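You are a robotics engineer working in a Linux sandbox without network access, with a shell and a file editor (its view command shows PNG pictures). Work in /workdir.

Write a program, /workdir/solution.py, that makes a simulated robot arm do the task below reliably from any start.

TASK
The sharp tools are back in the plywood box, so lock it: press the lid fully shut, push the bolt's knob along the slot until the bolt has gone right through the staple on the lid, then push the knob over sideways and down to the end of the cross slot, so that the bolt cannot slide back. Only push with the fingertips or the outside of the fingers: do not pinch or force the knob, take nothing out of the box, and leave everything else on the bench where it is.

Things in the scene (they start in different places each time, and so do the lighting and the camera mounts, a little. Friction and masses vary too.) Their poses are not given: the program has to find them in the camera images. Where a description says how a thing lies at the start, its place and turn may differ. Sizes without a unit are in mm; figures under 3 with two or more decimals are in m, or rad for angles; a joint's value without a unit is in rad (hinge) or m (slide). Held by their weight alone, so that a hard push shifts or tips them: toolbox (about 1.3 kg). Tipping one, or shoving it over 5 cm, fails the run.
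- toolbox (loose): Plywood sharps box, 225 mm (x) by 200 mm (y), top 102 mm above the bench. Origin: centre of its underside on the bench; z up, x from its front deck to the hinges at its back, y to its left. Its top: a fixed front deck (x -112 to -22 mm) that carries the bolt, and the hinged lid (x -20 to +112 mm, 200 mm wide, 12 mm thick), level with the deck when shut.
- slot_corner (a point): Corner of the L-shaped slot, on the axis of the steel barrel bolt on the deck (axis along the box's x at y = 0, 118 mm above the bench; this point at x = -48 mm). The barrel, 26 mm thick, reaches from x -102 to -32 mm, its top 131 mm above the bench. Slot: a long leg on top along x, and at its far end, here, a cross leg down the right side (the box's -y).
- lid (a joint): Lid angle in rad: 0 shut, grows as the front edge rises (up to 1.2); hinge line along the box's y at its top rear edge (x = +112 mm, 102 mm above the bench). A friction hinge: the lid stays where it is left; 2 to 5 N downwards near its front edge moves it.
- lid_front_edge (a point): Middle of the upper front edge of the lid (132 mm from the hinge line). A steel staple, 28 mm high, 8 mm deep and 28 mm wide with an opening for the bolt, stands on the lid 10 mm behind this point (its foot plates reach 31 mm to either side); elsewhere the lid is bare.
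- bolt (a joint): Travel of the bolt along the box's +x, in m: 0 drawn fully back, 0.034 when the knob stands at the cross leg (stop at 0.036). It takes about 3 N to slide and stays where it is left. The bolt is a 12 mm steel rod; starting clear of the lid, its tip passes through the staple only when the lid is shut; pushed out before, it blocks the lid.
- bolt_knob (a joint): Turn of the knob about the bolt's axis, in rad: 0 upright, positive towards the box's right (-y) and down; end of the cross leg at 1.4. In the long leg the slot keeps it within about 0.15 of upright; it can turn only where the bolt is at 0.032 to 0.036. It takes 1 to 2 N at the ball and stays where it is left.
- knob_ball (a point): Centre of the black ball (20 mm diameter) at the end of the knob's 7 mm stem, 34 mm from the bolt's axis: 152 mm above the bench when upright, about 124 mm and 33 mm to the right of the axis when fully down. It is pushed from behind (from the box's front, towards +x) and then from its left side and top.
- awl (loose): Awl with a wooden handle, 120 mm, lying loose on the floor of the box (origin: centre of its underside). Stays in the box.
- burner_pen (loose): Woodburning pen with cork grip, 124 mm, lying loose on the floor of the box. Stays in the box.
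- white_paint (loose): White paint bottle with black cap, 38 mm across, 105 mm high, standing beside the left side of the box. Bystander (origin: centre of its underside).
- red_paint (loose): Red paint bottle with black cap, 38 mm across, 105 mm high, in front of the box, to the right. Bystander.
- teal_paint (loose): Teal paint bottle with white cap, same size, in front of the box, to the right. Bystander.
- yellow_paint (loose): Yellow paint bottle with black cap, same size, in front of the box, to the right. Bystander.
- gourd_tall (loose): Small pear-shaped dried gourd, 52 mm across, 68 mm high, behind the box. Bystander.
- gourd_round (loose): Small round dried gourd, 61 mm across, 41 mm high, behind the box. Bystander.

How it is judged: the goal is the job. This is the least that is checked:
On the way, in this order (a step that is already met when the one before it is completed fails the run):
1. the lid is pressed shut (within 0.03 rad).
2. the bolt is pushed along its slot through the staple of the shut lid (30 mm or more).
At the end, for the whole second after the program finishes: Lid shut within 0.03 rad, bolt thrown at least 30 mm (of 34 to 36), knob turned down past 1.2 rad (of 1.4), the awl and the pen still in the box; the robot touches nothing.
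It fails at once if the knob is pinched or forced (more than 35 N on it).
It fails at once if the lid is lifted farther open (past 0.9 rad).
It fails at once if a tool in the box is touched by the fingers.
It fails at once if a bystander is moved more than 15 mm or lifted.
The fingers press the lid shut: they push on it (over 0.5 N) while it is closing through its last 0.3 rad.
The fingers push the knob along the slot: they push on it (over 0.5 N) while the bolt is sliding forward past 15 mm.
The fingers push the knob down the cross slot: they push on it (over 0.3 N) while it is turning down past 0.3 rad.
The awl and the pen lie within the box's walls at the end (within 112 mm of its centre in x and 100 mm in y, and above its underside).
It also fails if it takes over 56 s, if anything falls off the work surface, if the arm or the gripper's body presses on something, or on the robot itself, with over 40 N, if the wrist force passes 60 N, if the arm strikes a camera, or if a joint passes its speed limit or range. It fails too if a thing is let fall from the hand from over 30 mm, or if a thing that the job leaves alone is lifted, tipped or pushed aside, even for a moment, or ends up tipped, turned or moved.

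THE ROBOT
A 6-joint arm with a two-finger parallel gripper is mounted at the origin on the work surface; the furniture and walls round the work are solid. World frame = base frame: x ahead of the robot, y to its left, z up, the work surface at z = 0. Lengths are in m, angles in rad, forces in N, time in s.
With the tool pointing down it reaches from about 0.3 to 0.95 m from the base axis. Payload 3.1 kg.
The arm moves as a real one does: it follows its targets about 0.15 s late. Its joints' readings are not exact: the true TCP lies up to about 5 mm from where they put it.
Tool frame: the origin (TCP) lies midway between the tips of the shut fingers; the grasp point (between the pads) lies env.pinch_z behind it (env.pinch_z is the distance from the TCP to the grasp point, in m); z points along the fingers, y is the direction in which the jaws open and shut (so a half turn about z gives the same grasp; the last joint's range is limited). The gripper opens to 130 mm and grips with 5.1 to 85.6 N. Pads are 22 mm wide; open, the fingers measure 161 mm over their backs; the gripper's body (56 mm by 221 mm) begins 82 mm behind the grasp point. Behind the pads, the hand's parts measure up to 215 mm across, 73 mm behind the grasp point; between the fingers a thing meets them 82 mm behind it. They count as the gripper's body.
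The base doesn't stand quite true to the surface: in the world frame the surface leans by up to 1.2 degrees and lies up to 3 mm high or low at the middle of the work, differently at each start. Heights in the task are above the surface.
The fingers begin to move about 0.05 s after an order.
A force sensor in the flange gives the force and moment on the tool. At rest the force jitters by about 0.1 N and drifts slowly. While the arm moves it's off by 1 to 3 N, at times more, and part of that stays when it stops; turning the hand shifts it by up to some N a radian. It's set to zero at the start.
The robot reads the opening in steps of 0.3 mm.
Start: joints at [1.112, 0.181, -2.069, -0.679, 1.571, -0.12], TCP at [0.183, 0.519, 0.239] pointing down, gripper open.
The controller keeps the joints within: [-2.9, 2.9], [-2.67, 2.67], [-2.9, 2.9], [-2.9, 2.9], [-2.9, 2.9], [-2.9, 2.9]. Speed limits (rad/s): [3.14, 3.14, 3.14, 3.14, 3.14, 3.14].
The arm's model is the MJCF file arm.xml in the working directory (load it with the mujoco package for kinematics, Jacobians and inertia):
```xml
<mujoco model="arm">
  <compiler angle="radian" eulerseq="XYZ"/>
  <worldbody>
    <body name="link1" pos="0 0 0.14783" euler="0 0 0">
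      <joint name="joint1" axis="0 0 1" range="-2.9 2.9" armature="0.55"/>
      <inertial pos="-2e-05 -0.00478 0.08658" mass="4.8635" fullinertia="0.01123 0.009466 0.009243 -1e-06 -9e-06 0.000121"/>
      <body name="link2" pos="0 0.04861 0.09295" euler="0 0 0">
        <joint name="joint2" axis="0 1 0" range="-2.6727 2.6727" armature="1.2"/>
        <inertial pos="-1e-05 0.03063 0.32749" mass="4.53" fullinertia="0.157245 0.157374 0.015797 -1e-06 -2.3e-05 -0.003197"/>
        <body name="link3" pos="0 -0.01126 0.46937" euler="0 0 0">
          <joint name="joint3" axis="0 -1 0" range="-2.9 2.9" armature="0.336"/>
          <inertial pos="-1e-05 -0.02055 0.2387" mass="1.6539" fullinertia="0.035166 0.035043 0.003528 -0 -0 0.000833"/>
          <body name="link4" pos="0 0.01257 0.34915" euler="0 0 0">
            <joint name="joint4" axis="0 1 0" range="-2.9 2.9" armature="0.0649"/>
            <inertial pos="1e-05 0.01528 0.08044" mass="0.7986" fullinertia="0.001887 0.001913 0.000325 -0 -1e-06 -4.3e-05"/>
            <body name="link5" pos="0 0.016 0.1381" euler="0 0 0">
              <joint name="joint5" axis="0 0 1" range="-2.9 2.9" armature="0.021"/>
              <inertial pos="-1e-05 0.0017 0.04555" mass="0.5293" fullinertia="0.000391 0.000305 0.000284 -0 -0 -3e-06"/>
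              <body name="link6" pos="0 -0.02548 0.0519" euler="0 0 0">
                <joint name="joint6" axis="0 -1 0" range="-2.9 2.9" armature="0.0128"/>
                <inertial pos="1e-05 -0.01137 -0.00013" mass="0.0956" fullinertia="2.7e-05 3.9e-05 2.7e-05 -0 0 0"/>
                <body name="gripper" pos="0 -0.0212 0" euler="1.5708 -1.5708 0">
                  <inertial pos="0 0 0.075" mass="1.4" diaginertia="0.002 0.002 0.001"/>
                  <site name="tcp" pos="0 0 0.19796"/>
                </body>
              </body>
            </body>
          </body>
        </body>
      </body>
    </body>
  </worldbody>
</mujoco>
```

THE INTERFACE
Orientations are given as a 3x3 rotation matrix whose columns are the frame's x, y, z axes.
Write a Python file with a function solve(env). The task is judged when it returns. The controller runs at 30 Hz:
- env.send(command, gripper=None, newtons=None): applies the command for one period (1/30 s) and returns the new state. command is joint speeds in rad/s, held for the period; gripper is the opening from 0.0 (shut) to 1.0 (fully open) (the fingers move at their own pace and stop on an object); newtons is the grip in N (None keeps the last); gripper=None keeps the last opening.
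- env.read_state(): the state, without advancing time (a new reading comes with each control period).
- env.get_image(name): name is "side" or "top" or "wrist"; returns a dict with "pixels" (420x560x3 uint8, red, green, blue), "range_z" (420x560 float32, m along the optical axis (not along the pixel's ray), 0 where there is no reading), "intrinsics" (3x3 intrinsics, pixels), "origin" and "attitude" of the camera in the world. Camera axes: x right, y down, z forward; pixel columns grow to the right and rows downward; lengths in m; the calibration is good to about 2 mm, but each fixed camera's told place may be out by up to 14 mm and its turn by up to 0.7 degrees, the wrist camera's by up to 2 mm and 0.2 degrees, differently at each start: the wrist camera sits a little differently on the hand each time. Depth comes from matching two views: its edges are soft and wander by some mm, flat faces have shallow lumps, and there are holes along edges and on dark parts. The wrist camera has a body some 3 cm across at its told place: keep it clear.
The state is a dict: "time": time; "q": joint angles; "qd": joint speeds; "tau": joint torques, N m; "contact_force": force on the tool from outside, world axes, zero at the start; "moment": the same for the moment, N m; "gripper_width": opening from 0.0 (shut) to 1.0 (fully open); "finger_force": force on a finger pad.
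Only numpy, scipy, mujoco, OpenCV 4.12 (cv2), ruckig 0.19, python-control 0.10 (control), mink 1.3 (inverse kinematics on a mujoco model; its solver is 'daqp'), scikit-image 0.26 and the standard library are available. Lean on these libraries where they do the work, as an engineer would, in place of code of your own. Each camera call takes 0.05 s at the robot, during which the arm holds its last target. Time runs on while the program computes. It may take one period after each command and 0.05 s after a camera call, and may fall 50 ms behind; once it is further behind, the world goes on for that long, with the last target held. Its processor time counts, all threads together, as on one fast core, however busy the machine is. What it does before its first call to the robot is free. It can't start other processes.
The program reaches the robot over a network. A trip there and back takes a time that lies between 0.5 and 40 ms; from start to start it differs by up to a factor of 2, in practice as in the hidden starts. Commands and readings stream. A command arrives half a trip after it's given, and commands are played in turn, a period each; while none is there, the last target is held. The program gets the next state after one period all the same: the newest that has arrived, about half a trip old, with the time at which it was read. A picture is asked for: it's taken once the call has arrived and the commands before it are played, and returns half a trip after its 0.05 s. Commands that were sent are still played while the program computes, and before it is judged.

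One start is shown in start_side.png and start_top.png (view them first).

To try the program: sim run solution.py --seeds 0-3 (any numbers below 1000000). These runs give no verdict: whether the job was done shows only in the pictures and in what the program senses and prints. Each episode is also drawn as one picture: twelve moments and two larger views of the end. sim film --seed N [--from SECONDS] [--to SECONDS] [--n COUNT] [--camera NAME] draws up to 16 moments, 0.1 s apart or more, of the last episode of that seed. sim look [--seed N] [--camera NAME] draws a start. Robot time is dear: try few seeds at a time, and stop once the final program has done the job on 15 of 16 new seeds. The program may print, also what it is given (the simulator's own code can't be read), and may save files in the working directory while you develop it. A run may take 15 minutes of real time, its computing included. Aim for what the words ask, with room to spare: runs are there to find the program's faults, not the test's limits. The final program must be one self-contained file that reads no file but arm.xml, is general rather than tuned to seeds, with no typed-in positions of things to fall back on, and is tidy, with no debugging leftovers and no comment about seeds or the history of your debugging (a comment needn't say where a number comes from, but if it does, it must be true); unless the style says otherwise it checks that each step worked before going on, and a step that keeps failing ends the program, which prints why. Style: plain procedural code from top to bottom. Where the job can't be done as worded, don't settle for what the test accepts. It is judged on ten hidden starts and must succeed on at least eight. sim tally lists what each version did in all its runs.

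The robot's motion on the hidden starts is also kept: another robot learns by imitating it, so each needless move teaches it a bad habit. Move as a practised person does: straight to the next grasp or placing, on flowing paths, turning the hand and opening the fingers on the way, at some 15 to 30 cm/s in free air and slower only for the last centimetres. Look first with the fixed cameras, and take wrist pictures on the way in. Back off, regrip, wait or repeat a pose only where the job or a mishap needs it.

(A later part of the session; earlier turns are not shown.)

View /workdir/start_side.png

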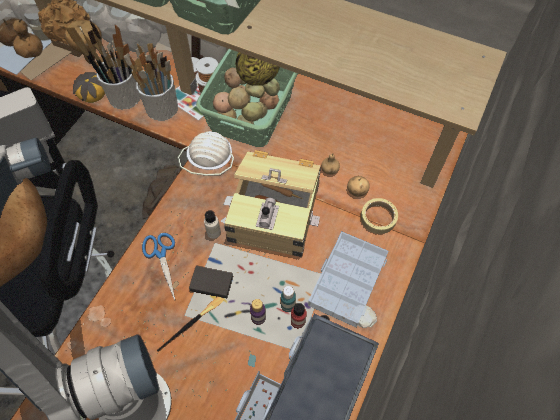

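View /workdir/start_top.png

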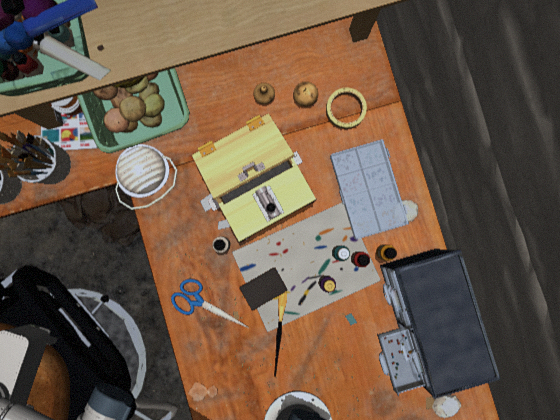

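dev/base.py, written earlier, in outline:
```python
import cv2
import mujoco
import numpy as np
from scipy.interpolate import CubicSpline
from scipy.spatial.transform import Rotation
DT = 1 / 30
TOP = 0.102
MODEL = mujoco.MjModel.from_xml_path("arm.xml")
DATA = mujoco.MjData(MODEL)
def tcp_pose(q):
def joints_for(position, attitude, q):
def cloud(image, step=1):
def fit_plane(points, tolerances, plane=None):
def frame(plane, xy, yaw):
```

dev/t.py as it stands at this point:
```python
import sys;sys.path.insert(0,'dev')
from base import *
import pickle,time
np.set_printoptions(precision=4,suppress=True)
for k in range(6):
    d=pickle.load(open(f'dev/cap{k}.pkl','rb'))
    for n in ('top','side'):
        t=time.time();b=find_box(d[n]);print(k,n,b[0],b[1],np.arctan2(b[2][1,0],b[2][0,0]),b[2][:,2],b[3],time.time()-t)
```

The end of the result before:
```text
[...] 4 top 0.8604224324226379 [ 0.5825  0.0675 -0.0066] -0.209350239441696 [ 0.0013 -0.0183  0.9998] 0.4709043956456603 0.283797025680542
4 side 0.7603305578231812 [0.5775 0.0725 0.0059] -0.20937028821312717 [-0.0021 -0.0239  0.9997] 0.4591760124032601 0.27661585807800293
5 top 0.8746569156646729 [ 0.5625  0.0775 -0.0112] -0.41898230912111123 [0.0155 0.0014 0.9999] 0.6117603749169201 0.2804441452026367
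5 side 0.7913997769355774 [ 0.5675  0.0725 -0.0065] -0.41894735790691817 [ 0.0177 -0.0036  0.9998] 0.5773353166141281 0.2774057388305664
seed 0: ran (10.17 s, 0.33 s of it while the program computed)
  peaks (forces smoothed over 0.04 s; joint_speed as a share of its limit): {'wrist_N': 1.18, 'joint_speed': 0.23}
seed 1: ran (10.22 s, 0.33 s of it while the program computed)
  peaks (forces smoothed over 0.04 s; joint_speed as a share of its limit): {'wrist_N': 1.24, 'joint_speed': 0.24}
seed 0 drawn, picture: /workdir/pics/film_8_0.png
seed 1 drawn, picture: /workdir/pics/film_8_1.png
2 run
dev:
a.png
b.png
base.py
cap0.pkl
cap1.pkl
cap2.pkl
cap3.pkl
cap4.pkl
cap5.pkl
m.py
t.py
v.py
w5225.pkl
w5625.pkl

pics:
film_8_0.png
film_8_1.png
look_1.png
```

```bash
cd /workdir; cat > dev/t.py <<'E'
import sys;sys.path.insert(0,'dev')
from base import *
import pickle,time
np.set_printoptions(precision=4,suppress=True,linewidth=150)
rows=[]
for f in ('w5625','w5225'):
    d=pickle.load(open(f'dev/{f}.pkl','rb'))
    a=[];b=[]
    for k in (0,2,4):
        im=d['ims'][k][0];P=(cloud(im)-d['o'])@d['r']
        h=cv2.applyColorMap(np.clip((np.nan_to_num(P[...,2])-.08)/.1*255,0,255).astype(np.uint8),cv2.COLORMAP_TURBO);h[im['range_z']==0]=0
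        a.append(im['pixels'][...,::-1]);b.append(h)
    rows+=[np.hstack(a),np.hstack(b)]
    for i,(q,s) in enumerate(d['log']):
        if i%6==0: print(i,round(s['time'],3),(tcp_pose(s['q'])[0]-tcp_pose(q)[0])*1e3,(s['q']-q)*1e3,s['contact_force'].round(2),round(s['gripper_width'],3))
    for im,s,n in d['ims']:
        p,R=tcp_pose(s['q']);print(n,s['time'],R.T@(im['origin']-p))
cv2.imwrite('dev/a.png',np.vstack(rows))
E
python3 dev/t.py
```

View /workdir/dev/a.png

View /workdir/pics/film_8_0.png

```text
0 0.425 [-0.0045  0.0236  0.0248] [ 0.0257 -0.0105  0.0327 -0.0224  0.0019 -0.0158] [-0.23 -0.45  0.45] 0.999
6 0.625 [-2.4623  2.351  -0.2812] [ 6.0081  3.0919  3.0445 -0.0269 -0.0423 -5.7273] [-0.62 -0.25 -0.19] 0.713
12 0.825 [-8.0864 10.5014  1.8874] [ 22.9319   9.4233  14.875   -0.7766  -1.3922 -21.2858] [-1.17  0.75  0.52] 0.257
18 1.025 [-16.7927  19.4069   1.9482] [ 47.0295  17.1849  22.5615  -3.5968  -2.4873 -41.9473] [ 2.    1.72 -0.16] 0.007
24 1.225 [-25.3757  28.805    1.7269] [ 73.9753  22.0081  23.9695 -10.7529  -3.6436 -61.1484] [ 1.08  0.12 -0.23] 0.002
30 1.425 [-32.4805  35.8399   1.0555] [ 97.4894  18.6377  15.9093 -16.211   -4.5062 -74.941 ] [ 1.99 -0.64 -2.08] 0.002
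36 1.625 [-36.5522  39.5658   0.597 ] [110.0445   6.0887  -0.3082 -19.9378  -4.6735 -83.0733] [3.31 0.46 1.68] 0.002
42 1.825 [-38.5599  38.0841  -1.7369] [107.0943 -10.6288 -23.5816 -21.4676  -4.7324 -86.2423] [ 4.35 -2.29  0.16] 0.002
48 2.025 [-34.7745  33.7945   0.4074] [ 90.3758 -26.9446 -36.9586 -21.9446  -6.2937 -82.4745] [ 6.26 -3.69 -1.28] 0.002
54 2.225 [-26.7305  24.1499   1.4203] [ 63.0759 -31.7068 -40.3123 -20.6974  -9.6252 -70.769 ] [ 4.17 -7.64  0.69] 0.002
60 2.425 [-17.6542  14.6382   2.5907] [ 37.8165 -27.7554 -32.9363 -17.3924  -9.2845 -50.5737] [ 5.05 -7.08 -0.77] 0.002
66 2.625 [-8.0753  5.5962  3.776 ] [ 15.9985 -18.6004 -18.213  -11.6341  -7.4551 -26.5081] [ 5.1  -8.47 -0.3 ] 0.002
72 2.825 [-0.3988  0.3399  4.5665] [ 2.6662 -8.5503 -2.6808 -5.4155 -4.5037 -7.121 ] [ 4.39 -8.01  0.37] 0.002
78 3.092 [ 2.2543 -0.7429  4.782 ] [-0.7348 -4.4443  3.5249 -2.806  -3.076   0.1124] [ 5.16 -7.22 -0.17] 0.002
84 3.292 [1.7626 1.5625 4.8107] [ 1.2578 -4.2233  3.9143 -2.5389  1.9171  0.207 ] [ 4.16 -7.74 -0.16] 0.002
90 3.492 [2.1704 0.6094 4.909 ] [-0.4551 -4.212   4.1173 -2.5678  1.7608  0.2042] [ 3.92 -7.53  0.28] 0.002
96 3.758 [4.1462 0.8037 6.7482] [-0.798  -2.5798 12.4837  4.3267  1.7641  0.8958] [ 3.94 -7.66 -0.21] 0.002
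102 3.958 [13.0467  3.8282 15.1109] [ 2.2993  5.1787 52.2077 37.6655 -0.1444  4.5448] [ 4.45 -7.21  0.28] 0.002
108 4.158 [20.5925  6.9353 23.2005] [ 5.9603  5.9293 85.0022 69.6689 -0.773   7.9874] [ 5.22 -9.41  0.13] 0.002
114 4.358 [21.8556  7.4454 24.0943] [ 7.2713 -0.2577 88.2765 79.7308 -0.7648  9.3107] [ 4.22 -8.25 -1.29] 0.002
120 4.558 [15.4383  4.6965 17.0878] [ 4.7371 -6.0125 59.1528 56.7077 -0.9227  6.8597] [ 5.01 -6.66 -1.49] 0.002
126 4.758 [6.8122 0.3491 8.4593] [ 0.2475 -6.7355 20.0652 15.8734 -3.5157  2.2281] [ 4.27 -8.77 -0.79] 0.002
132 4.958 [ 3.8392 -1.1285  4.9093] [-1.3771 -4.8632  5.9863 -0.7023 -4.3381  0.2981] [ 4.33 -7.72 -0.39] 0.002
138 5.292 [ 3.2668 -0.8558  4.2415] [-1.3276 -4.2906  4.2023 -2.4658 -2.964   0.1413] [ 4.15 -8.23  0.19] 0.002
144 5.492 [ 1.5841 -0.1224  3.9448] [ 0.5606 -6.1635  0.8736 -3.3047 -2.6127  1.9595] [ 4.49 -8.4   0.32] 0.002
150 5.692 [-1.7034  0.9098  3.0875] [ 3.6553 -9.3663 -6.1262 -5.6201 -2.4866  5.0427] [ 4.08 -8.37  0.15] 0.002
156 5.892 [-2.1938  1.9738  4.13  ] [  5.8708 -11.9496  -7.6185  -7.4284  -2.4611   7.3232] [ 4.49 -8.45  0.24] 0.002
162 6.092 [-2.466   2.1183  4.2083] [  6.1161 -12.438   -7.7427  -6.5029  -2.4485   7.6349] [ 4.66 -7.07 -0.96] 0.002
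168 6.292 [-1.2738  1.4418  4.2393] [  4.3684 -10.6993  -5.2263  -5.4731  -2.4405   5.9356] [ 4.01 -8.4  -0.01] 0.002
174 6.492 [0.8714 0.2648 4.2424] [ 1.4969 -7.5129 -0.7549 -4.0525 -2.4347  3.0589] [ 4.   -7.79 -0.17] 0.002
180 6.692 [ 2.7279 -0.7296  4.2403] [-0.8894 -4.7556  3.1588 -2.823  -2.4333  0.6082] [ 4.55 -7.36  0.21] 0.002
186 6.892 [ 3.1464 -0.9358  4.2453] [-1.393  -4.1393  4.0724 -2.4996 -2.4266  0.013 ] [ 4.03 -7.48  0.28] 0.002
192 7.158 [ 3.1718 -0.9478  3.8193] [-1.4208 -3.1942  3.515  -3.973  -2.4297 -0.0148] [ 3.93 -7.05  0.04] 0.002
198 7.358 [ 2.9163 -0.9651 -1.0285] [ -1.3948   6.6192  -1.9416 -16.4327  -2.4309   0.105 ] [ 4.24 -7.63 -0.78] 0.002
204 7.558 [ 2.9798 -0.8953 -5.6474] [ -1.2719  15.8106  -9.9817 -34.566   -2.429    0.1769] [ 5.14 -7.15 -0.55] 0.002
210 7.758 [ 3.0197 -0.8355 -8.3955] [ -1.1635  19.9858 -16.3907 -46.6253  -2.425    0.2768] [ 4.6  -7.22 -0.03] 0.002
216 7.958 [ 2.9733 -0.8313 -8.2441] [ -1.1408  18.0067 -17.8369 -46.8017  -2.4281   0.2942] [ 3.79 -8.01 -0.32] 0.002
222 8.158 [ 2.8699 -0.8829 -4.9374] [ -1.2186  11.1588 -13.0374 -35.3702  -2.4239   0.2213] [ 4.08 -8.17 -0.21] 0.002
228 8.358 [ 2.7483 -0.9647  0.0937] [ -1.3506   2.7138  -4.1518 -17.9264  -2.4238   0.0925] [ 4.18 -9.41  0.43] 0.002
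234 8.558 [ 2.64   -1.0319  3.7554] [-1.4572 -2.9959  2.7775 -4.9158 -2.4253  0.002 ] [ 4.72 -7.71  0.18] 0.002
240 8.758 [ 2.5751 -1.0556  4.2992] [-1.489  -3.8738  3.969  -2.4944 -2.4252 -0.0116] [ 4.67 -7.72 -0.22] 0.002
75 2.9583 [ 0.0715  0.0168 -0.1783]
92 3.5917 [ 0.072   0.0169 -0.1783]
136 5.125 [ 0.0721  0.017  -0.1785]
189 7.025 [ 0.0721  0.017  -0.1783]
242 8.8583 [ 0.0721  0.017  -0.1783]
0 0.425 [0.0154 0.0384 0.0407] [ 0.0064  0.0014  0.0908  0.0021 -0.0013 -0.0022] [-0.1   0.16 -0.21] 0.999
6 0.625 [-1.562   2.567   0.0072] [ 4.71    3.5251  4.2984  0.2915 -0.091  -0.485 ] [ 0.33  0.43 -0.27] 0.732
12 0.825 [-5.9547 11.4014  0.9382] [20.2861 14.406  18.9411  0.178  -1.6564 -2.3014] [-0.56  1.47 -0.49] 0.276
18 1.025 [-13.3364  21.0609  -0.7292] [43.3219 28.6163 30.2981 -1.8172 -2.9393 -1.544 ] [-1.11  0.54  0.14] 0.007
24 1.225 [-20.2313  31.3546  -1.5941] [70.0754 40.2158 37.6303 -7.1776 -4.3378  2.7958] [-1.8   0.95  0.41] 0.002
30 1.425 [-25.2604  40.2978  -1.4982] [ 96.6063  44.2177  35.8002 -17.0081  -5.0219  12.2502] [ 1.73  1.94 -1.1 ] 0.002
36 1.625 [-28.3495  44.9127  -1.8185] [116.2891  37.472   23.8821 -22.8281  -4.9811  21.4853] [-2.08  1.41 -1.06] 0.002
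42 1.825 [-28.5073  45.0744  -1.8139] [121.8624  21.5337   6.8474 -24.4476  -4.7493  26.0816] [-1.01  1.08  2.1 ] 0.002
48 2.025 [-25.7819  40.1119  -1.8123] [110.264    3.5381  -9.2959 -22.1566  -6.4553  23.3217] [-1.72 -0.22 -0.34] 0.002
54 2.225 [-21.5042  29.3804  -2.8255] [ 82.8046  -9.3404 -21.6732 -17.6628  -9.2326  15.9139] [ 0.78  1.41 -0.39] 0.002
60 2.425 [-14.6807  18.607   -0.9709] [ 52.5371 -14.4629 -21.1794 -13.8059  -9.2303   8.6278] [-2.72 -1.35  0.26] 0.002
66 2.625 [-7.5324  8.1884 -0.0794] [ 24.6631 -10.6718 -14.0458  -9.3255  -7.5815   3.6235] [-2.59  0.19  0.79] 0.002
72 2.825 [-1.5965  1.4849  0.3952] [ 6.2832 -3.5823 -4.4883 -4.7952 -4.7673  0.9258] [-2.8  -0.29  0.03] 0.002
78 3.1 [ 0.5798 -0.5319  0.4741] [ 0.4168 -0.3281 -0.4195 -2.8479 -3.3286  0.0228] [-3.9   0.04  0.33] 0.002
84 3.3 [0.5044 0.0804 0.4875] [ 1.5917 -0.0804 -0.0683 -2.6322 -3.0325 -0.0341] [-3.84 -0.54  0.13] 0.002
90 3.5 [0.3301 1.0639 0.5074] [ 2.0082 -0.0467  0.0099 -2.5814  0.2623 -0.0535] [-3.15  0.4  -0.14] 0.002
96 3.775 [1.2196 1.3299 2.4285] [ 3.8807 -0.5682  6.1509  4.0808 -2.7943  3.4571] [-2.82  0.6  -0.66] 0.002
102 3.975 [ 4.6035 11.3609 12.9943] [21.5832 -4.4524 38.1964 37.8131  2.7325 21.1491] [-3.94  1.77 -0.37] 0.002
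108 4.175 [ 6.4723 19.1798 20.9766] [ 40.4646 -14.0185  61.964   72.3574   1.1525  39.847 ] [-2.61  0.11  0.81] 0.002
114 4.375 [ 6.9152 20.3834 22.169 ] [ 45.3953 -24.7331  63.2967  85.0609   1.0724  44.4182] [-2.32 -0.42  1.4 ] 0.002
120 4.575 [ 4.9397 11.5604 14.6867] [ 29.5412 -22.4593  40.6805  61.3343  -4.1782  29.7529] [-1.51 -0.43  1.  ] 0.002
126 4.775 [2.0265 1.2753 4.39  ] [ 5.8083 -6.9452 12.0222 17.6005 -4.6366  7.7421] [-2.77 -0.47  0.51] 0.002
132 4.975 [ 1.0071 -1.2983  0.9474] [-0.6593 -0.5858  1.514  -0.6105 -4.0902  0.0264] [-2.81 -1.    0.6 ] 0.002
138 5.325 [ 0.6776 -1.0695  0.5957] [-0.7103 -0.3003  0.0213 -2.5077 -3.0954 -0.4585] [-2.82 -0.46  1.1 ] 0.002
144 5.525 [-1.1438 -1.7566  0.2791] [-2.4878 -3.2495 -4.1496 -2.9111 -2.9885 -2.3846] [-2.45 -0.57  1.14] 0.002
150 5.725 [-4.6938 -2.5883 -0.5217] [ -4.5853  -8.2842 -12.2437  -4.0888  -2.9169  -4.8177] [-3.59 -0.38  0.32] 0.002
156 5.925 [-5.2324 -3.2903  0.5213] [ -6.059  -12.1104 -14.9554  -6.2795  -2.9331  -6.357 ] [-4.21  0.44 -0.58] 0.002
162 6.125 [-5.3883 -3.436   0.6998] [ -6.1882 -12.7212 -15.3956  -6.2572  -2.9251  -6.4422] [-3.16  0.03 -0.36] 0.002
168 6.325 [-4.1984 -2.8487  0.6175] [ -4.725   -9.9763 -12.2021  -5.213   -2.8952  -4.9658] [-3.96 -0.04 -0.66] 0.002
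174 6.525 [-1.9221 -1.6174  0.5521] [-1.9884 -5.1907 -6.4009 -3.9645 -2.8511 -2.6033] [-2.24 -0.97 -0.05] 0.002
180 6.725 [ 0.0286 -0.1738  0.5118] [ 1.1374 -1.0762 -1.2823 -2.8766 -2.8217 -0.5968] [-2.74 -0.64  0.56] 0.002
186 6.925 [0.5037 0.2325 0.5083] [ 1.7067 -0.1127 -0.0371 -2.5608 -2.2445 -0.091 ] [-2.54  0.12  0.06] 0.002
192 7.2 [ 0.5549 -0.0116  0.0821] [ 1.4619  0.9879 -0.6349 -4.2322 -2.7908 -0.0503] [-2.53 -0.25  0.16] 0.002
198 7.4 [ 0.2825 -0.4    -4.7485] [  0.6184  12.0633  -6.9501 -18.8693  -2.7971   0.0339] [-2.53 -0.62 -0.18] 0.002
204 7.6 [ 0.345  -0.5594 -9.7111] [  0.2599  23.0756 -16.3543 -40.16    -2.7865   0.2426] [-2.88 -0.06 -0.76] 0.002
210 7.8 [  0.4467  -0.5661 -12.8355] [  0.239   28.1564 -23.7815 -54.0953  -2.7801   0.5276] [-3.45 -0.67  1.08] 0.002
216 8.0 [  0.5223  -0.5533 -12.9271] [  0.2619  25.8776 -25.4876 -54.1573  -2.7736   0.8183] [-2.94 -0.08  0.6 ] 0.002
222 8.2 [ 0.6074 -0.5703 -9.5092] [  0.2209  17.7181 -19.9293 -40.7916  -2.7706   1.0434] [-2.71  0.9  -0.61] 0.002
228 8.4 [ 0.6548 -0.6104 -4.2176] [  0.1309   7.9042  -9.6539 -20.5787  -2.7692   0.436 ] [-2.65 -0.3   0.38] 0.002
234 8.6 [ 0.6414 -0.6456 -0.2977] [ 0.0544  1.2714 -1.5935 -5.5003 -2.77    0.1363] [-3.48  0.24 -0.18] 0.002
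240 8.8 [ 0.5857 -0.6596  0.3274] [ 0.0241  0.1881 -0.1338 -2.5818 -2.7682  0.0187] [-3.52 -0.17 -0.34] 0.002
75 2.9667 [ 0.0719  0.0164 -0.1783]
92 3.6083 [ 0.0721  0.0167 -0.1783]
136 5.1583 [ 0.0721  0.017  -0.1784]
189 7.0667 [ 0.0721  0.017  -0.1783]
242 8.9167 [ 0.0721  0.017  -0.1783]
```

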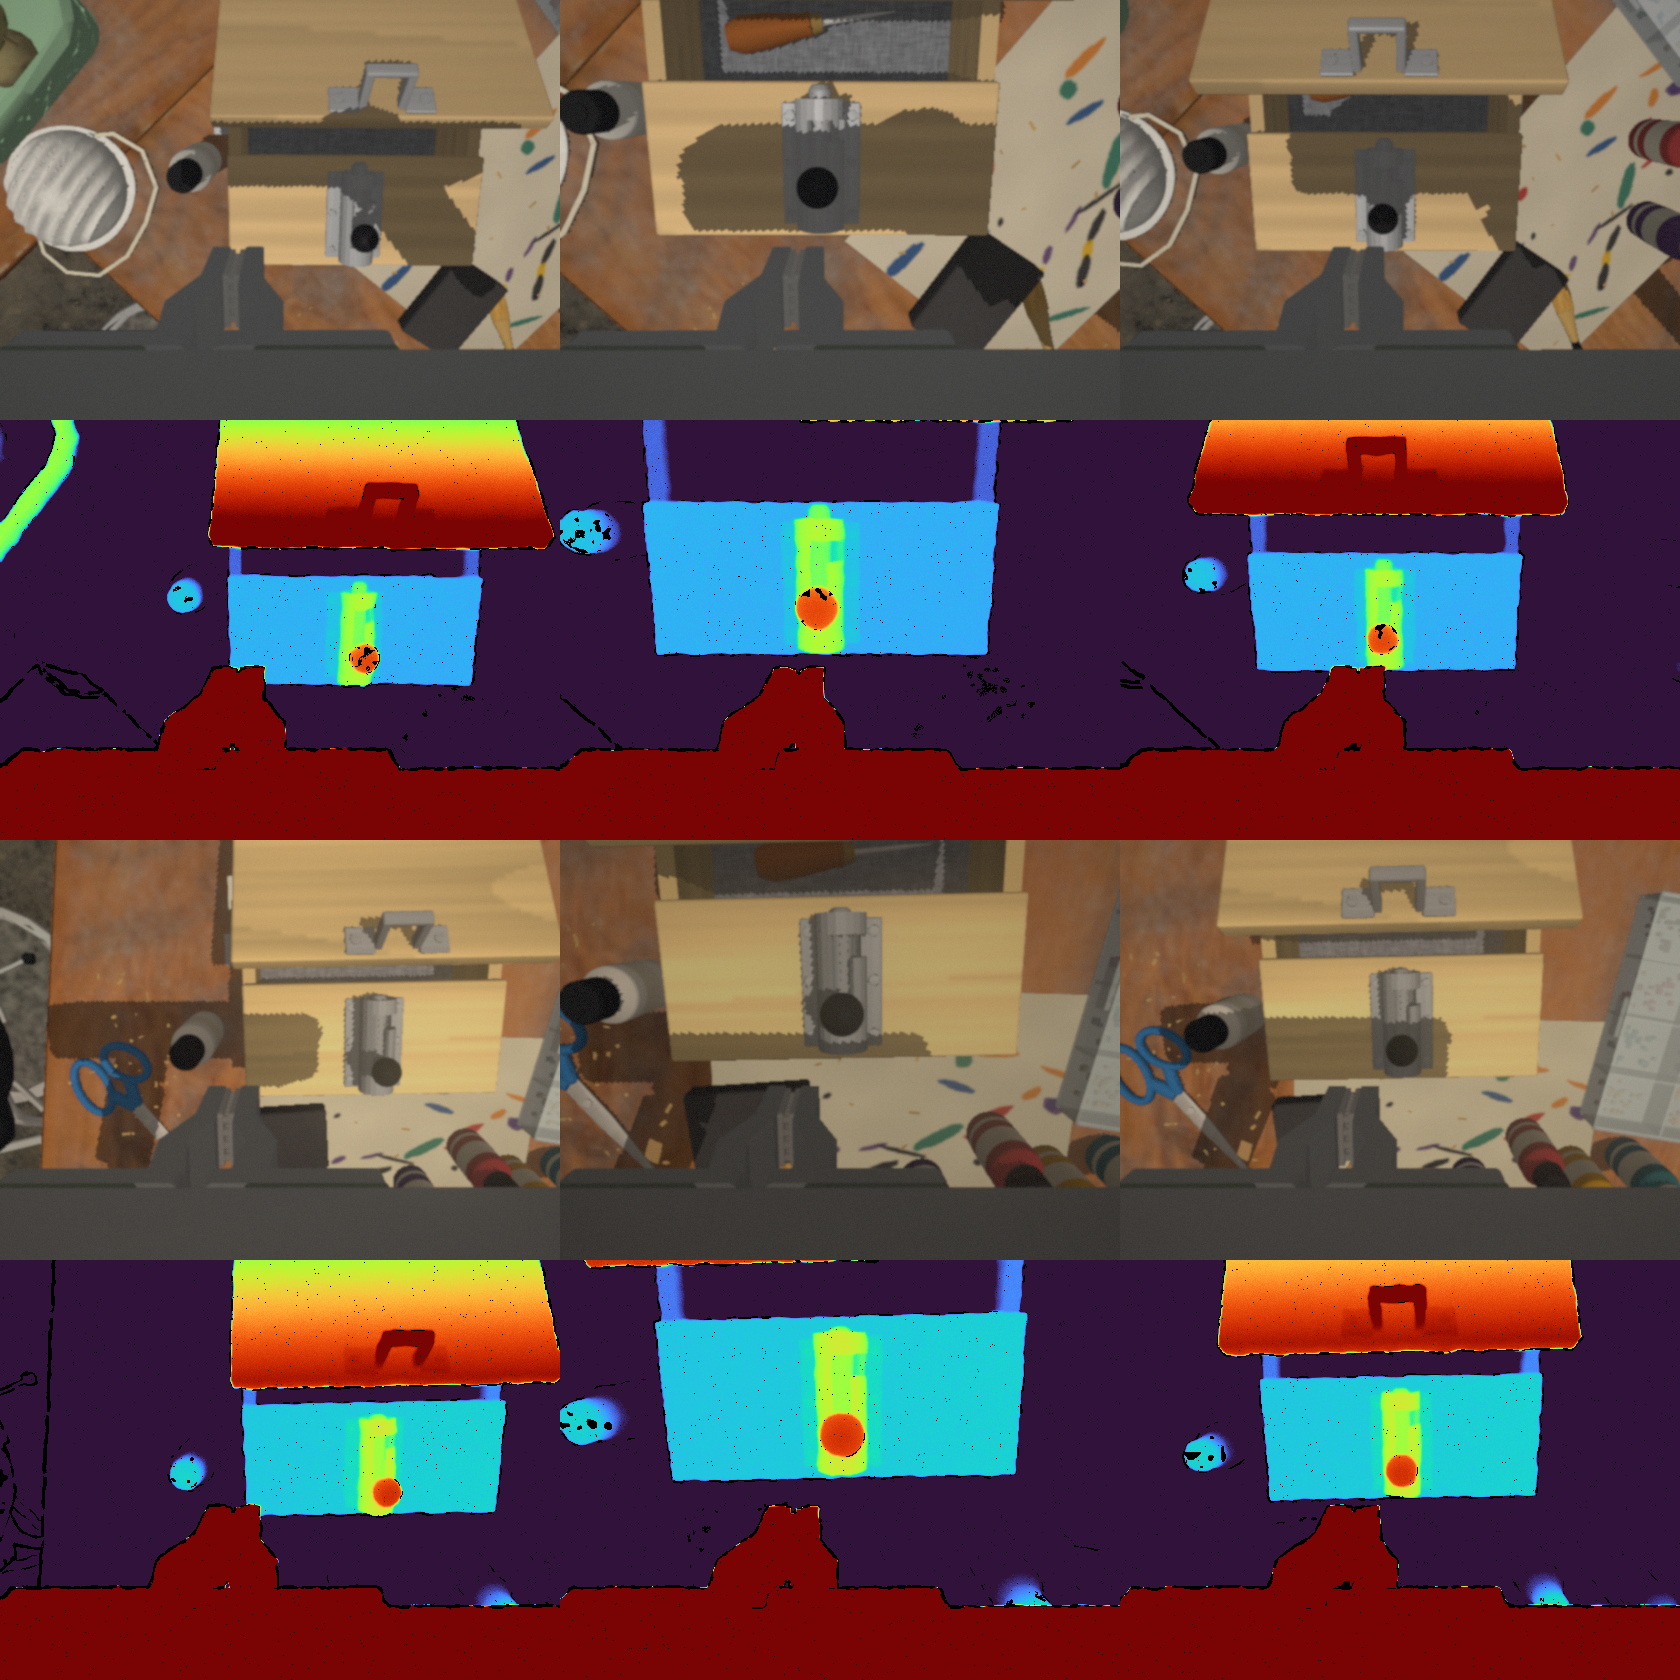

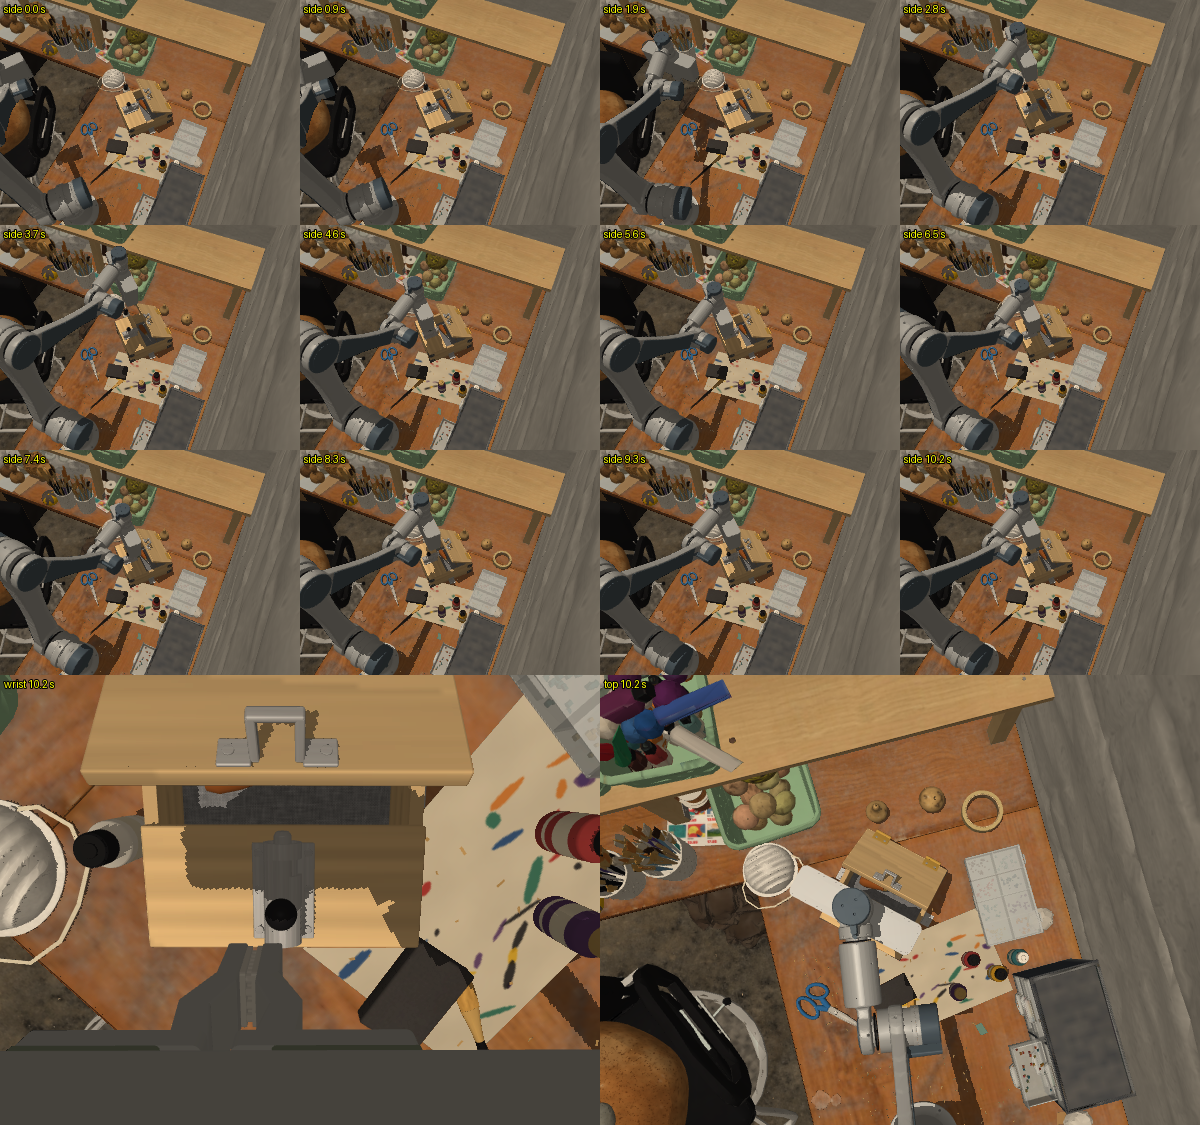

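```bash
cd /workdir; cat > dev/t.py <<'E'
import sys;sys.path.insert(0,'dev')
from base import *
import pickle,time
np.set_printoptions(precision=2,suppress=True,linewidth=170)
rows=[]
for f in ('w5625','w5225'):
    d=pickle.load(open(f'dev/{f}.pkl','rb'))
    im,s,n=d['ims'][3];p,R=tcp_pose(s['q']);P=((cloud(im)-p)@R)*1e3
    print(R.T@(im['origin']-p),(R.T@im['attitude']).tolist())
    Q=P[(np.abs(P[...,1])<30)&(P[...,2]<8)&(P[...,2]>-45)&(np.abs(P[...,0])<20)]
    print('     ',np.arange(-20,20,2.))
    for z0 in np.arange(4,-40,-2):
        s=Q[(Q[:,2]<z0)&(Q[:,2]>z0-2)]
        print(z0,np.array([np.median(s[(s[:,1]>y)&(s[:,1]<y+2),0]) if ((s[:,1]>y)&(s[:,1]<y+2)).sum()>1 else 0 for y in np.arange(-20,20,2)]).round(1))
    c=cv2.convertScaleAbs(im['pixels'][225:345,160:310,::-1],alpha=2)
    z=cv2.applyColorMap(np.clip((im['range_z'][225:345,160:310]-.12)/.1*255,0,255).astype(np.uint8),cv2.COLORMAP_TURBO)
    rows.append(cv2.resize(np.hstack([c,z]),None,fx=5,fy=5,interpolation=cv2.INTER_CUBIC))
    t=np.array([s['time'] for q,s in d['log']]);qc=np.array([q for q,s in d['log']]);qm=np.array([s['q'] for q,s in d['log']])
    for lag in np.arange(.1,.2,.01):
        e=qm-np.array([np.interp(t-lag,t,qc[:,j]) for j in range(6)]).T
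        print(round(lag,2),e[15:].std(0)*1e3)
cv2.imwrite('dev/a.png',np.vstack(rows))
E
python3 dev/t.py
```

View /workdir/dev/a.png

```text
[ 0.07  0.02 -0.18] [[0.000991467293628632, -0.9699594834626966, -0.24326450097246993], [0.9999992667404732, 0.0007925292946973926, 0.0009156504973862887], [-0.0006953496400965479, -0.24326523043397766, 0.96995955799754]]
      [-20. -18. -16. -14. -12. -10.  -8.  -6.  -4.  -2.   0.   2.   4.   6.   8.  10.  12.  14.  16.  18.]
4 [0.  0.  0.  0.  0.  0.  0.  0.  0.  0.  6.8 7.8 0.  0.  5.8 0.  0.  0.  0.  0. ]
2 [0.  0.  0.  0.  0.  0.  0.  8.5 0.  0.  6.7 0.  8.5 0.  6.8 0.  0.  0.  0.  0. ]
0 [0.  0.  0.  0.  0.  8.8 9.2 9.1 8.4 7.1 0.  0.  0.  8.8 3.7 0.  0.  0.  0.  0. ]
-2 [0.  0.  0.  0.  7.8 9.6 9.4 0.  9.2 0.  8.  9.  0.  0.  2.5 0.  0.  0.  0.  0. ]
-4 [ 0.   0.   0.   0.   8.   9.9 10.1 10.   9.5  7.7  8.5  9.5  9.9  9.9  7.9  0.   0.   0.   0.   0. ]
-6 [ 0.   0.   0.   0.   7.8 10.2 10.2 10.2  9.8  8.7  8.6  9.4  9.9 10.  10.   0.   0.   0.   0.   0. ]
-8 [ 0.   0.   0.   0.   8.1 10.1 10.3 10.3  9.7  8.3  8.9  9.6  9.9 10.2  9.9  0.   0.   0.   0.   0. ]
-10 [ 0.   0.   0.   0.   8.5 10.2 10.2 10.2 10.1  8.3  8.9  9.6 10.1 10.2  9.7  0.   0.   0.   0.   0. ]
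-12 [ 0.   0.   0.   0.   7.8 10.1 10.1 10.1  9.9  8.5  9.   9.7 10.  10.2  9.2  0.   0.   0.   0.   0. ]
-14 [ 0.   0.   0.   5.4  8.9 10.2 10.3 10.2  9.9  8.   9.2  9.8 10.1 10.2  9.8  0.   0.   0.   0.   0. ]
-16 [ 0.   0.   0.   0.   8.7 10.1 10.1 10.   9.6  8.   8.8  9.8 10.1 10.1  9.8  4.7 -1.   0.   0.   0. ]
-18 [ 0.   0.   0.   0.   0.   9.9 10.   9.9  9.4  8.6  9.   9.8 10.3 10.2  9.6  4.1  0.   0.   0.   0. ]
-20 [  0.    0.    0.    0.    9.   10.    9.9  10.    9.3   8.1   9.4   9.9  10.3  10.4   9.7   0.    0.    0.    0.  -13.7]
-22 [ 0.   0.   0.   0.   8.8 10.2 10.1 10.1  9.4  7.8  9.3  9.9 10.2 10.1  9.9  0.   0.   0.   0.  -6.4]
-24 [ 0.   0.   0.   6.4  9.1 10.  10.2 10.1  9.4  5.5  9.2 10.  10.3 10.1 10.   6.8  0.   0.   0.   0. ]
-26 [ 0.   0.   5.8  0.   8.2 10.2 10.2 10.2  9.3  1.5 -1.3 10.3 10.4 10.3 10.   6.2  0.   0.   0.   0. ]
-28 [ 0.   0.   0.   0.   9.3 10.1 10.3 10.2  0.6  0.2  1.6 10.1 10.4 10.4 10.2  0.   0.   0.   0.   0. ]
-30 [ 0.   0.   0.   8.5  0.  10.1 10.2 10.3  0.7 -2.   1.9  9.9 10.5 10.2 10.1  0.   5.1  0.   0.   0. ]
-32 [ 0.   0.   6.8  8.6  9.6 10.1 10.2 10.3  0.5  0.   5.1  3.  10.5 10.2 10.1  9.2  6.6  0.   0.   0. ]
-34 [ 0.   0.   0.   9.1 10.2 10.1  9.8 10.1  1.1  0.   0.   5.2 10.4 10.3 10.1  9.8  8.5  0.   0.   0. ]
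-36 [ 0.   0.   7.5  9.6 10.2 10.2 10.   9.9  1.5  0.   0.   6.8 10.5 10.1 10.1  9.8  9.1  0.   0.   0. ]
-38 [ 0.   0.   8.6 10.  10.4 10.1 10.1  0.2  3.1  0.   0.   3.2 10.3 10.1  9.9  9.8  9.2  6.9  0.   0. ]
0.1 [11.52  5.07 10.55  9.83  2.33 10.29]
0.11 [9.3  4.32 8.86 8.21 2.32 8.32]
0.12 [7.08 3.58 7.18 6.62 2.31 6.36]
0.13 [4.88 2.86 5.55 5.08 2.3  4.41]
0.14 [2.72 2.17 3.97 3.63 2.29 2.47]
0.15 [0.95 1.58 2.58 2.47 2.28 0.73]
0.16 [2.09 1.24 1.9  2.15 2.26 1.66]
0.17 [4.21 1.33 2.54 2.95 2.25 3.56]
0.18 [6.4  1.79 3.89 4.26 2.24 5.51]
0.19 [8.61 2.43 5.46 5.77 2.23 7.47]
[ 0.07  0.02 -0.18] [[0.0009995243292224402, -0.9699592591490129, -0.24326536239714472], [0.999999255873691, 0.0007993507138441876, 0.0009215695857417608], [-0.0006994306115546288, -0.24326610250821037, 0.969959336347295]]
      [-20. -18. -16. -14. -12. -10.  -8.  -6.  -4.  -2.   0.   2.   4.   6.   8.  10.  12.  14.  16.  18.]
4 [0.  0.  0.  0.  0.  0.  8.5 0.  0.  0.  0.  0.  0.  5.9 0.  0.  0.  0.  0.  0. ]
2 [0.  0.  0.  8.4 0.  0.  0.  8.5 6.3 0.  0.  0.  0.  5.8 0.  0.  0.  0.  0.  0. ]
0 [ 0.   0.   0.   0.   9.5  9.6  0.   9.1  7.4  0.   8.5  0.   9.6  9.6 -1.6  0.   0.   0.   0.   0. ]
-2 [  0.    0.    5.2   0.    0.   10.1  10.2  10.    0.    8.4   0.    9.8   0.    6.3   0.5   0.    0.  -18.    0.    0. ]
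-4 [ 0.   0.   0.   9.3 10.3 10.3 10.6 10.2  8.1  9.5  9.7 10.2 10.6  9.8  0.   0.   0.   0.   0.   0. ]
-6 [ 0.   0.   0.   0.  10.4 10.6 10.6 10.4  8.9  9.3 10.1 10.5 10.5 10.5  1.9  0.   0.   0.   0.   0. ]
-8 [ 0.   0.   0.   9.  10.4 10.7 10.6 10.1  9.4  9.4 10.2 10.4 10.5 10.5  2.8  0.   0.   0.   0.   0. ]
-10 [ 0.   0.   0.   9.9 10.4 10.5 10.6 10.2  9.   9.5 10.1 10.5 10.4 10.5  0.   0.  -5.7  0.   0.   0. ]
-12 [ 0.   0.   5.1  0.  10.5 10.4 10.6 10.1  9.2  9.5 10.2 10.4 10.5 10.6  6.8  0.   0.   0.   0.   0. ]
-14 [ 0.   0.   0.   9.9 10.6 10.4 10.4  9.8  8.8  9.5 10.3 10.4 10.4 10.5  4.5  0.   0.   0.   0.   0. ]
-16 [ 0.   0.   0.   9.4 10.8 10.3 10.3  9.8  8.7  9.7 10.2 10.5 10.5 10.5  9.   0.   0.   0.   0.   0. ]
-18 [ 0.   0.   0.   0.  10.6 10.5 10.1  9.9  8.3  9.6 10.2 10.4 10.4 10.4  8.7  0.   0.   0.   0.   0. ]
-20 [ 0.   0.   5.   9.2 10.7 10.5 10.2  9.6  8.6  9.6 10.1 10.5 10.6 10.4  7.4  0.   0.   0.   0.   0. ]
-22 [ 0.   0.   0.   8.9 10.7 10.3 10.3  9.9  8.4  9.9 10.3 10.7 10.6 10.5  9.8  0.   0.   0.   0.   0. ]
-24 [ 0.   0.   0.   9.8 10.5 10.4 10.3 10.   5.9  9.2 10.4 10.7 10.7 10.8  9.2  2.8  0.   0.   0.   0. ]
-26 [ 0.   0.   0.   8.9 10.5 10.3 10.5 10.1 -0.1  3.2 10.4 10.7 10.7 10.6  9.   0.   0.   0.   0.   0. ]
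-28 [ 0.   0.   0.   9.5 10.5 10.2 10.4 -0.1  1.   2.5 10.4 10.7 10.9 10.7  9.   0.   0.   0.   0.   0. ]
-30 [ 0.   0.   8.3  9.4 10.5 10.3 10.4  0.6  4.9  0.9 10.3 10.9 10.9 10.9 10.1  0.   0.  -7.8  0.   0. ]
-32 [ 0.   0.   7.8  9.8 10.6 10.4 10.2  3.   0.   2.1  7.2 10.8 10.8 10.9 10.1  7.5  4.6  0.   0.   0. ]
-34 [ 0.   7.4  0.  10.2 10.5 10.4 10.1  2.8  0.   0.   5.9 10.9 10.8 10.7 10.6  0.   0.   0.   0.   0. ]
-36 [ 0.   0.   9.5 10.2 10.5 10.5 10.1  2.8  0.   0.   2.9 10.6 10.8 10.7 10.6  0.   0.   4.5  0.   0. ]
-38 [ 0.   9.1 10.  10.2 10.5 10.6  1.9  3.2  0.   0.   4.3 10.6 10.7 10.7 10.6  9.4  0.   0.   0.   0. ]
0.1 [13.99  6.56  9.24 11.38  2.15  4.73]
0.11 [11.65  5.53  7.91  9.7   2.14  3.95]
0.12 [9.31 4.51 6.6  8.04 2.13 3.18]
0.13 [6.98 3.51 5.3  6.41 2.12 2.43]
0.14 [4.67 2.55 4.03 4.83 2.11 1.71]
0.15 [2.43 1.68 2.84 3.38 2.11 1.07]
0.16 [1.05 1.17 1.89 2.36 2.1  0.79]
0.17 [2.71 1.45 1.66 2.36 2.09 1.16]
0.18 [4.95 2.23 2.35 3.36 2.09 1.81]
0.19 [7.27 3.18 3.46 4.8  2.08 2.54]
```

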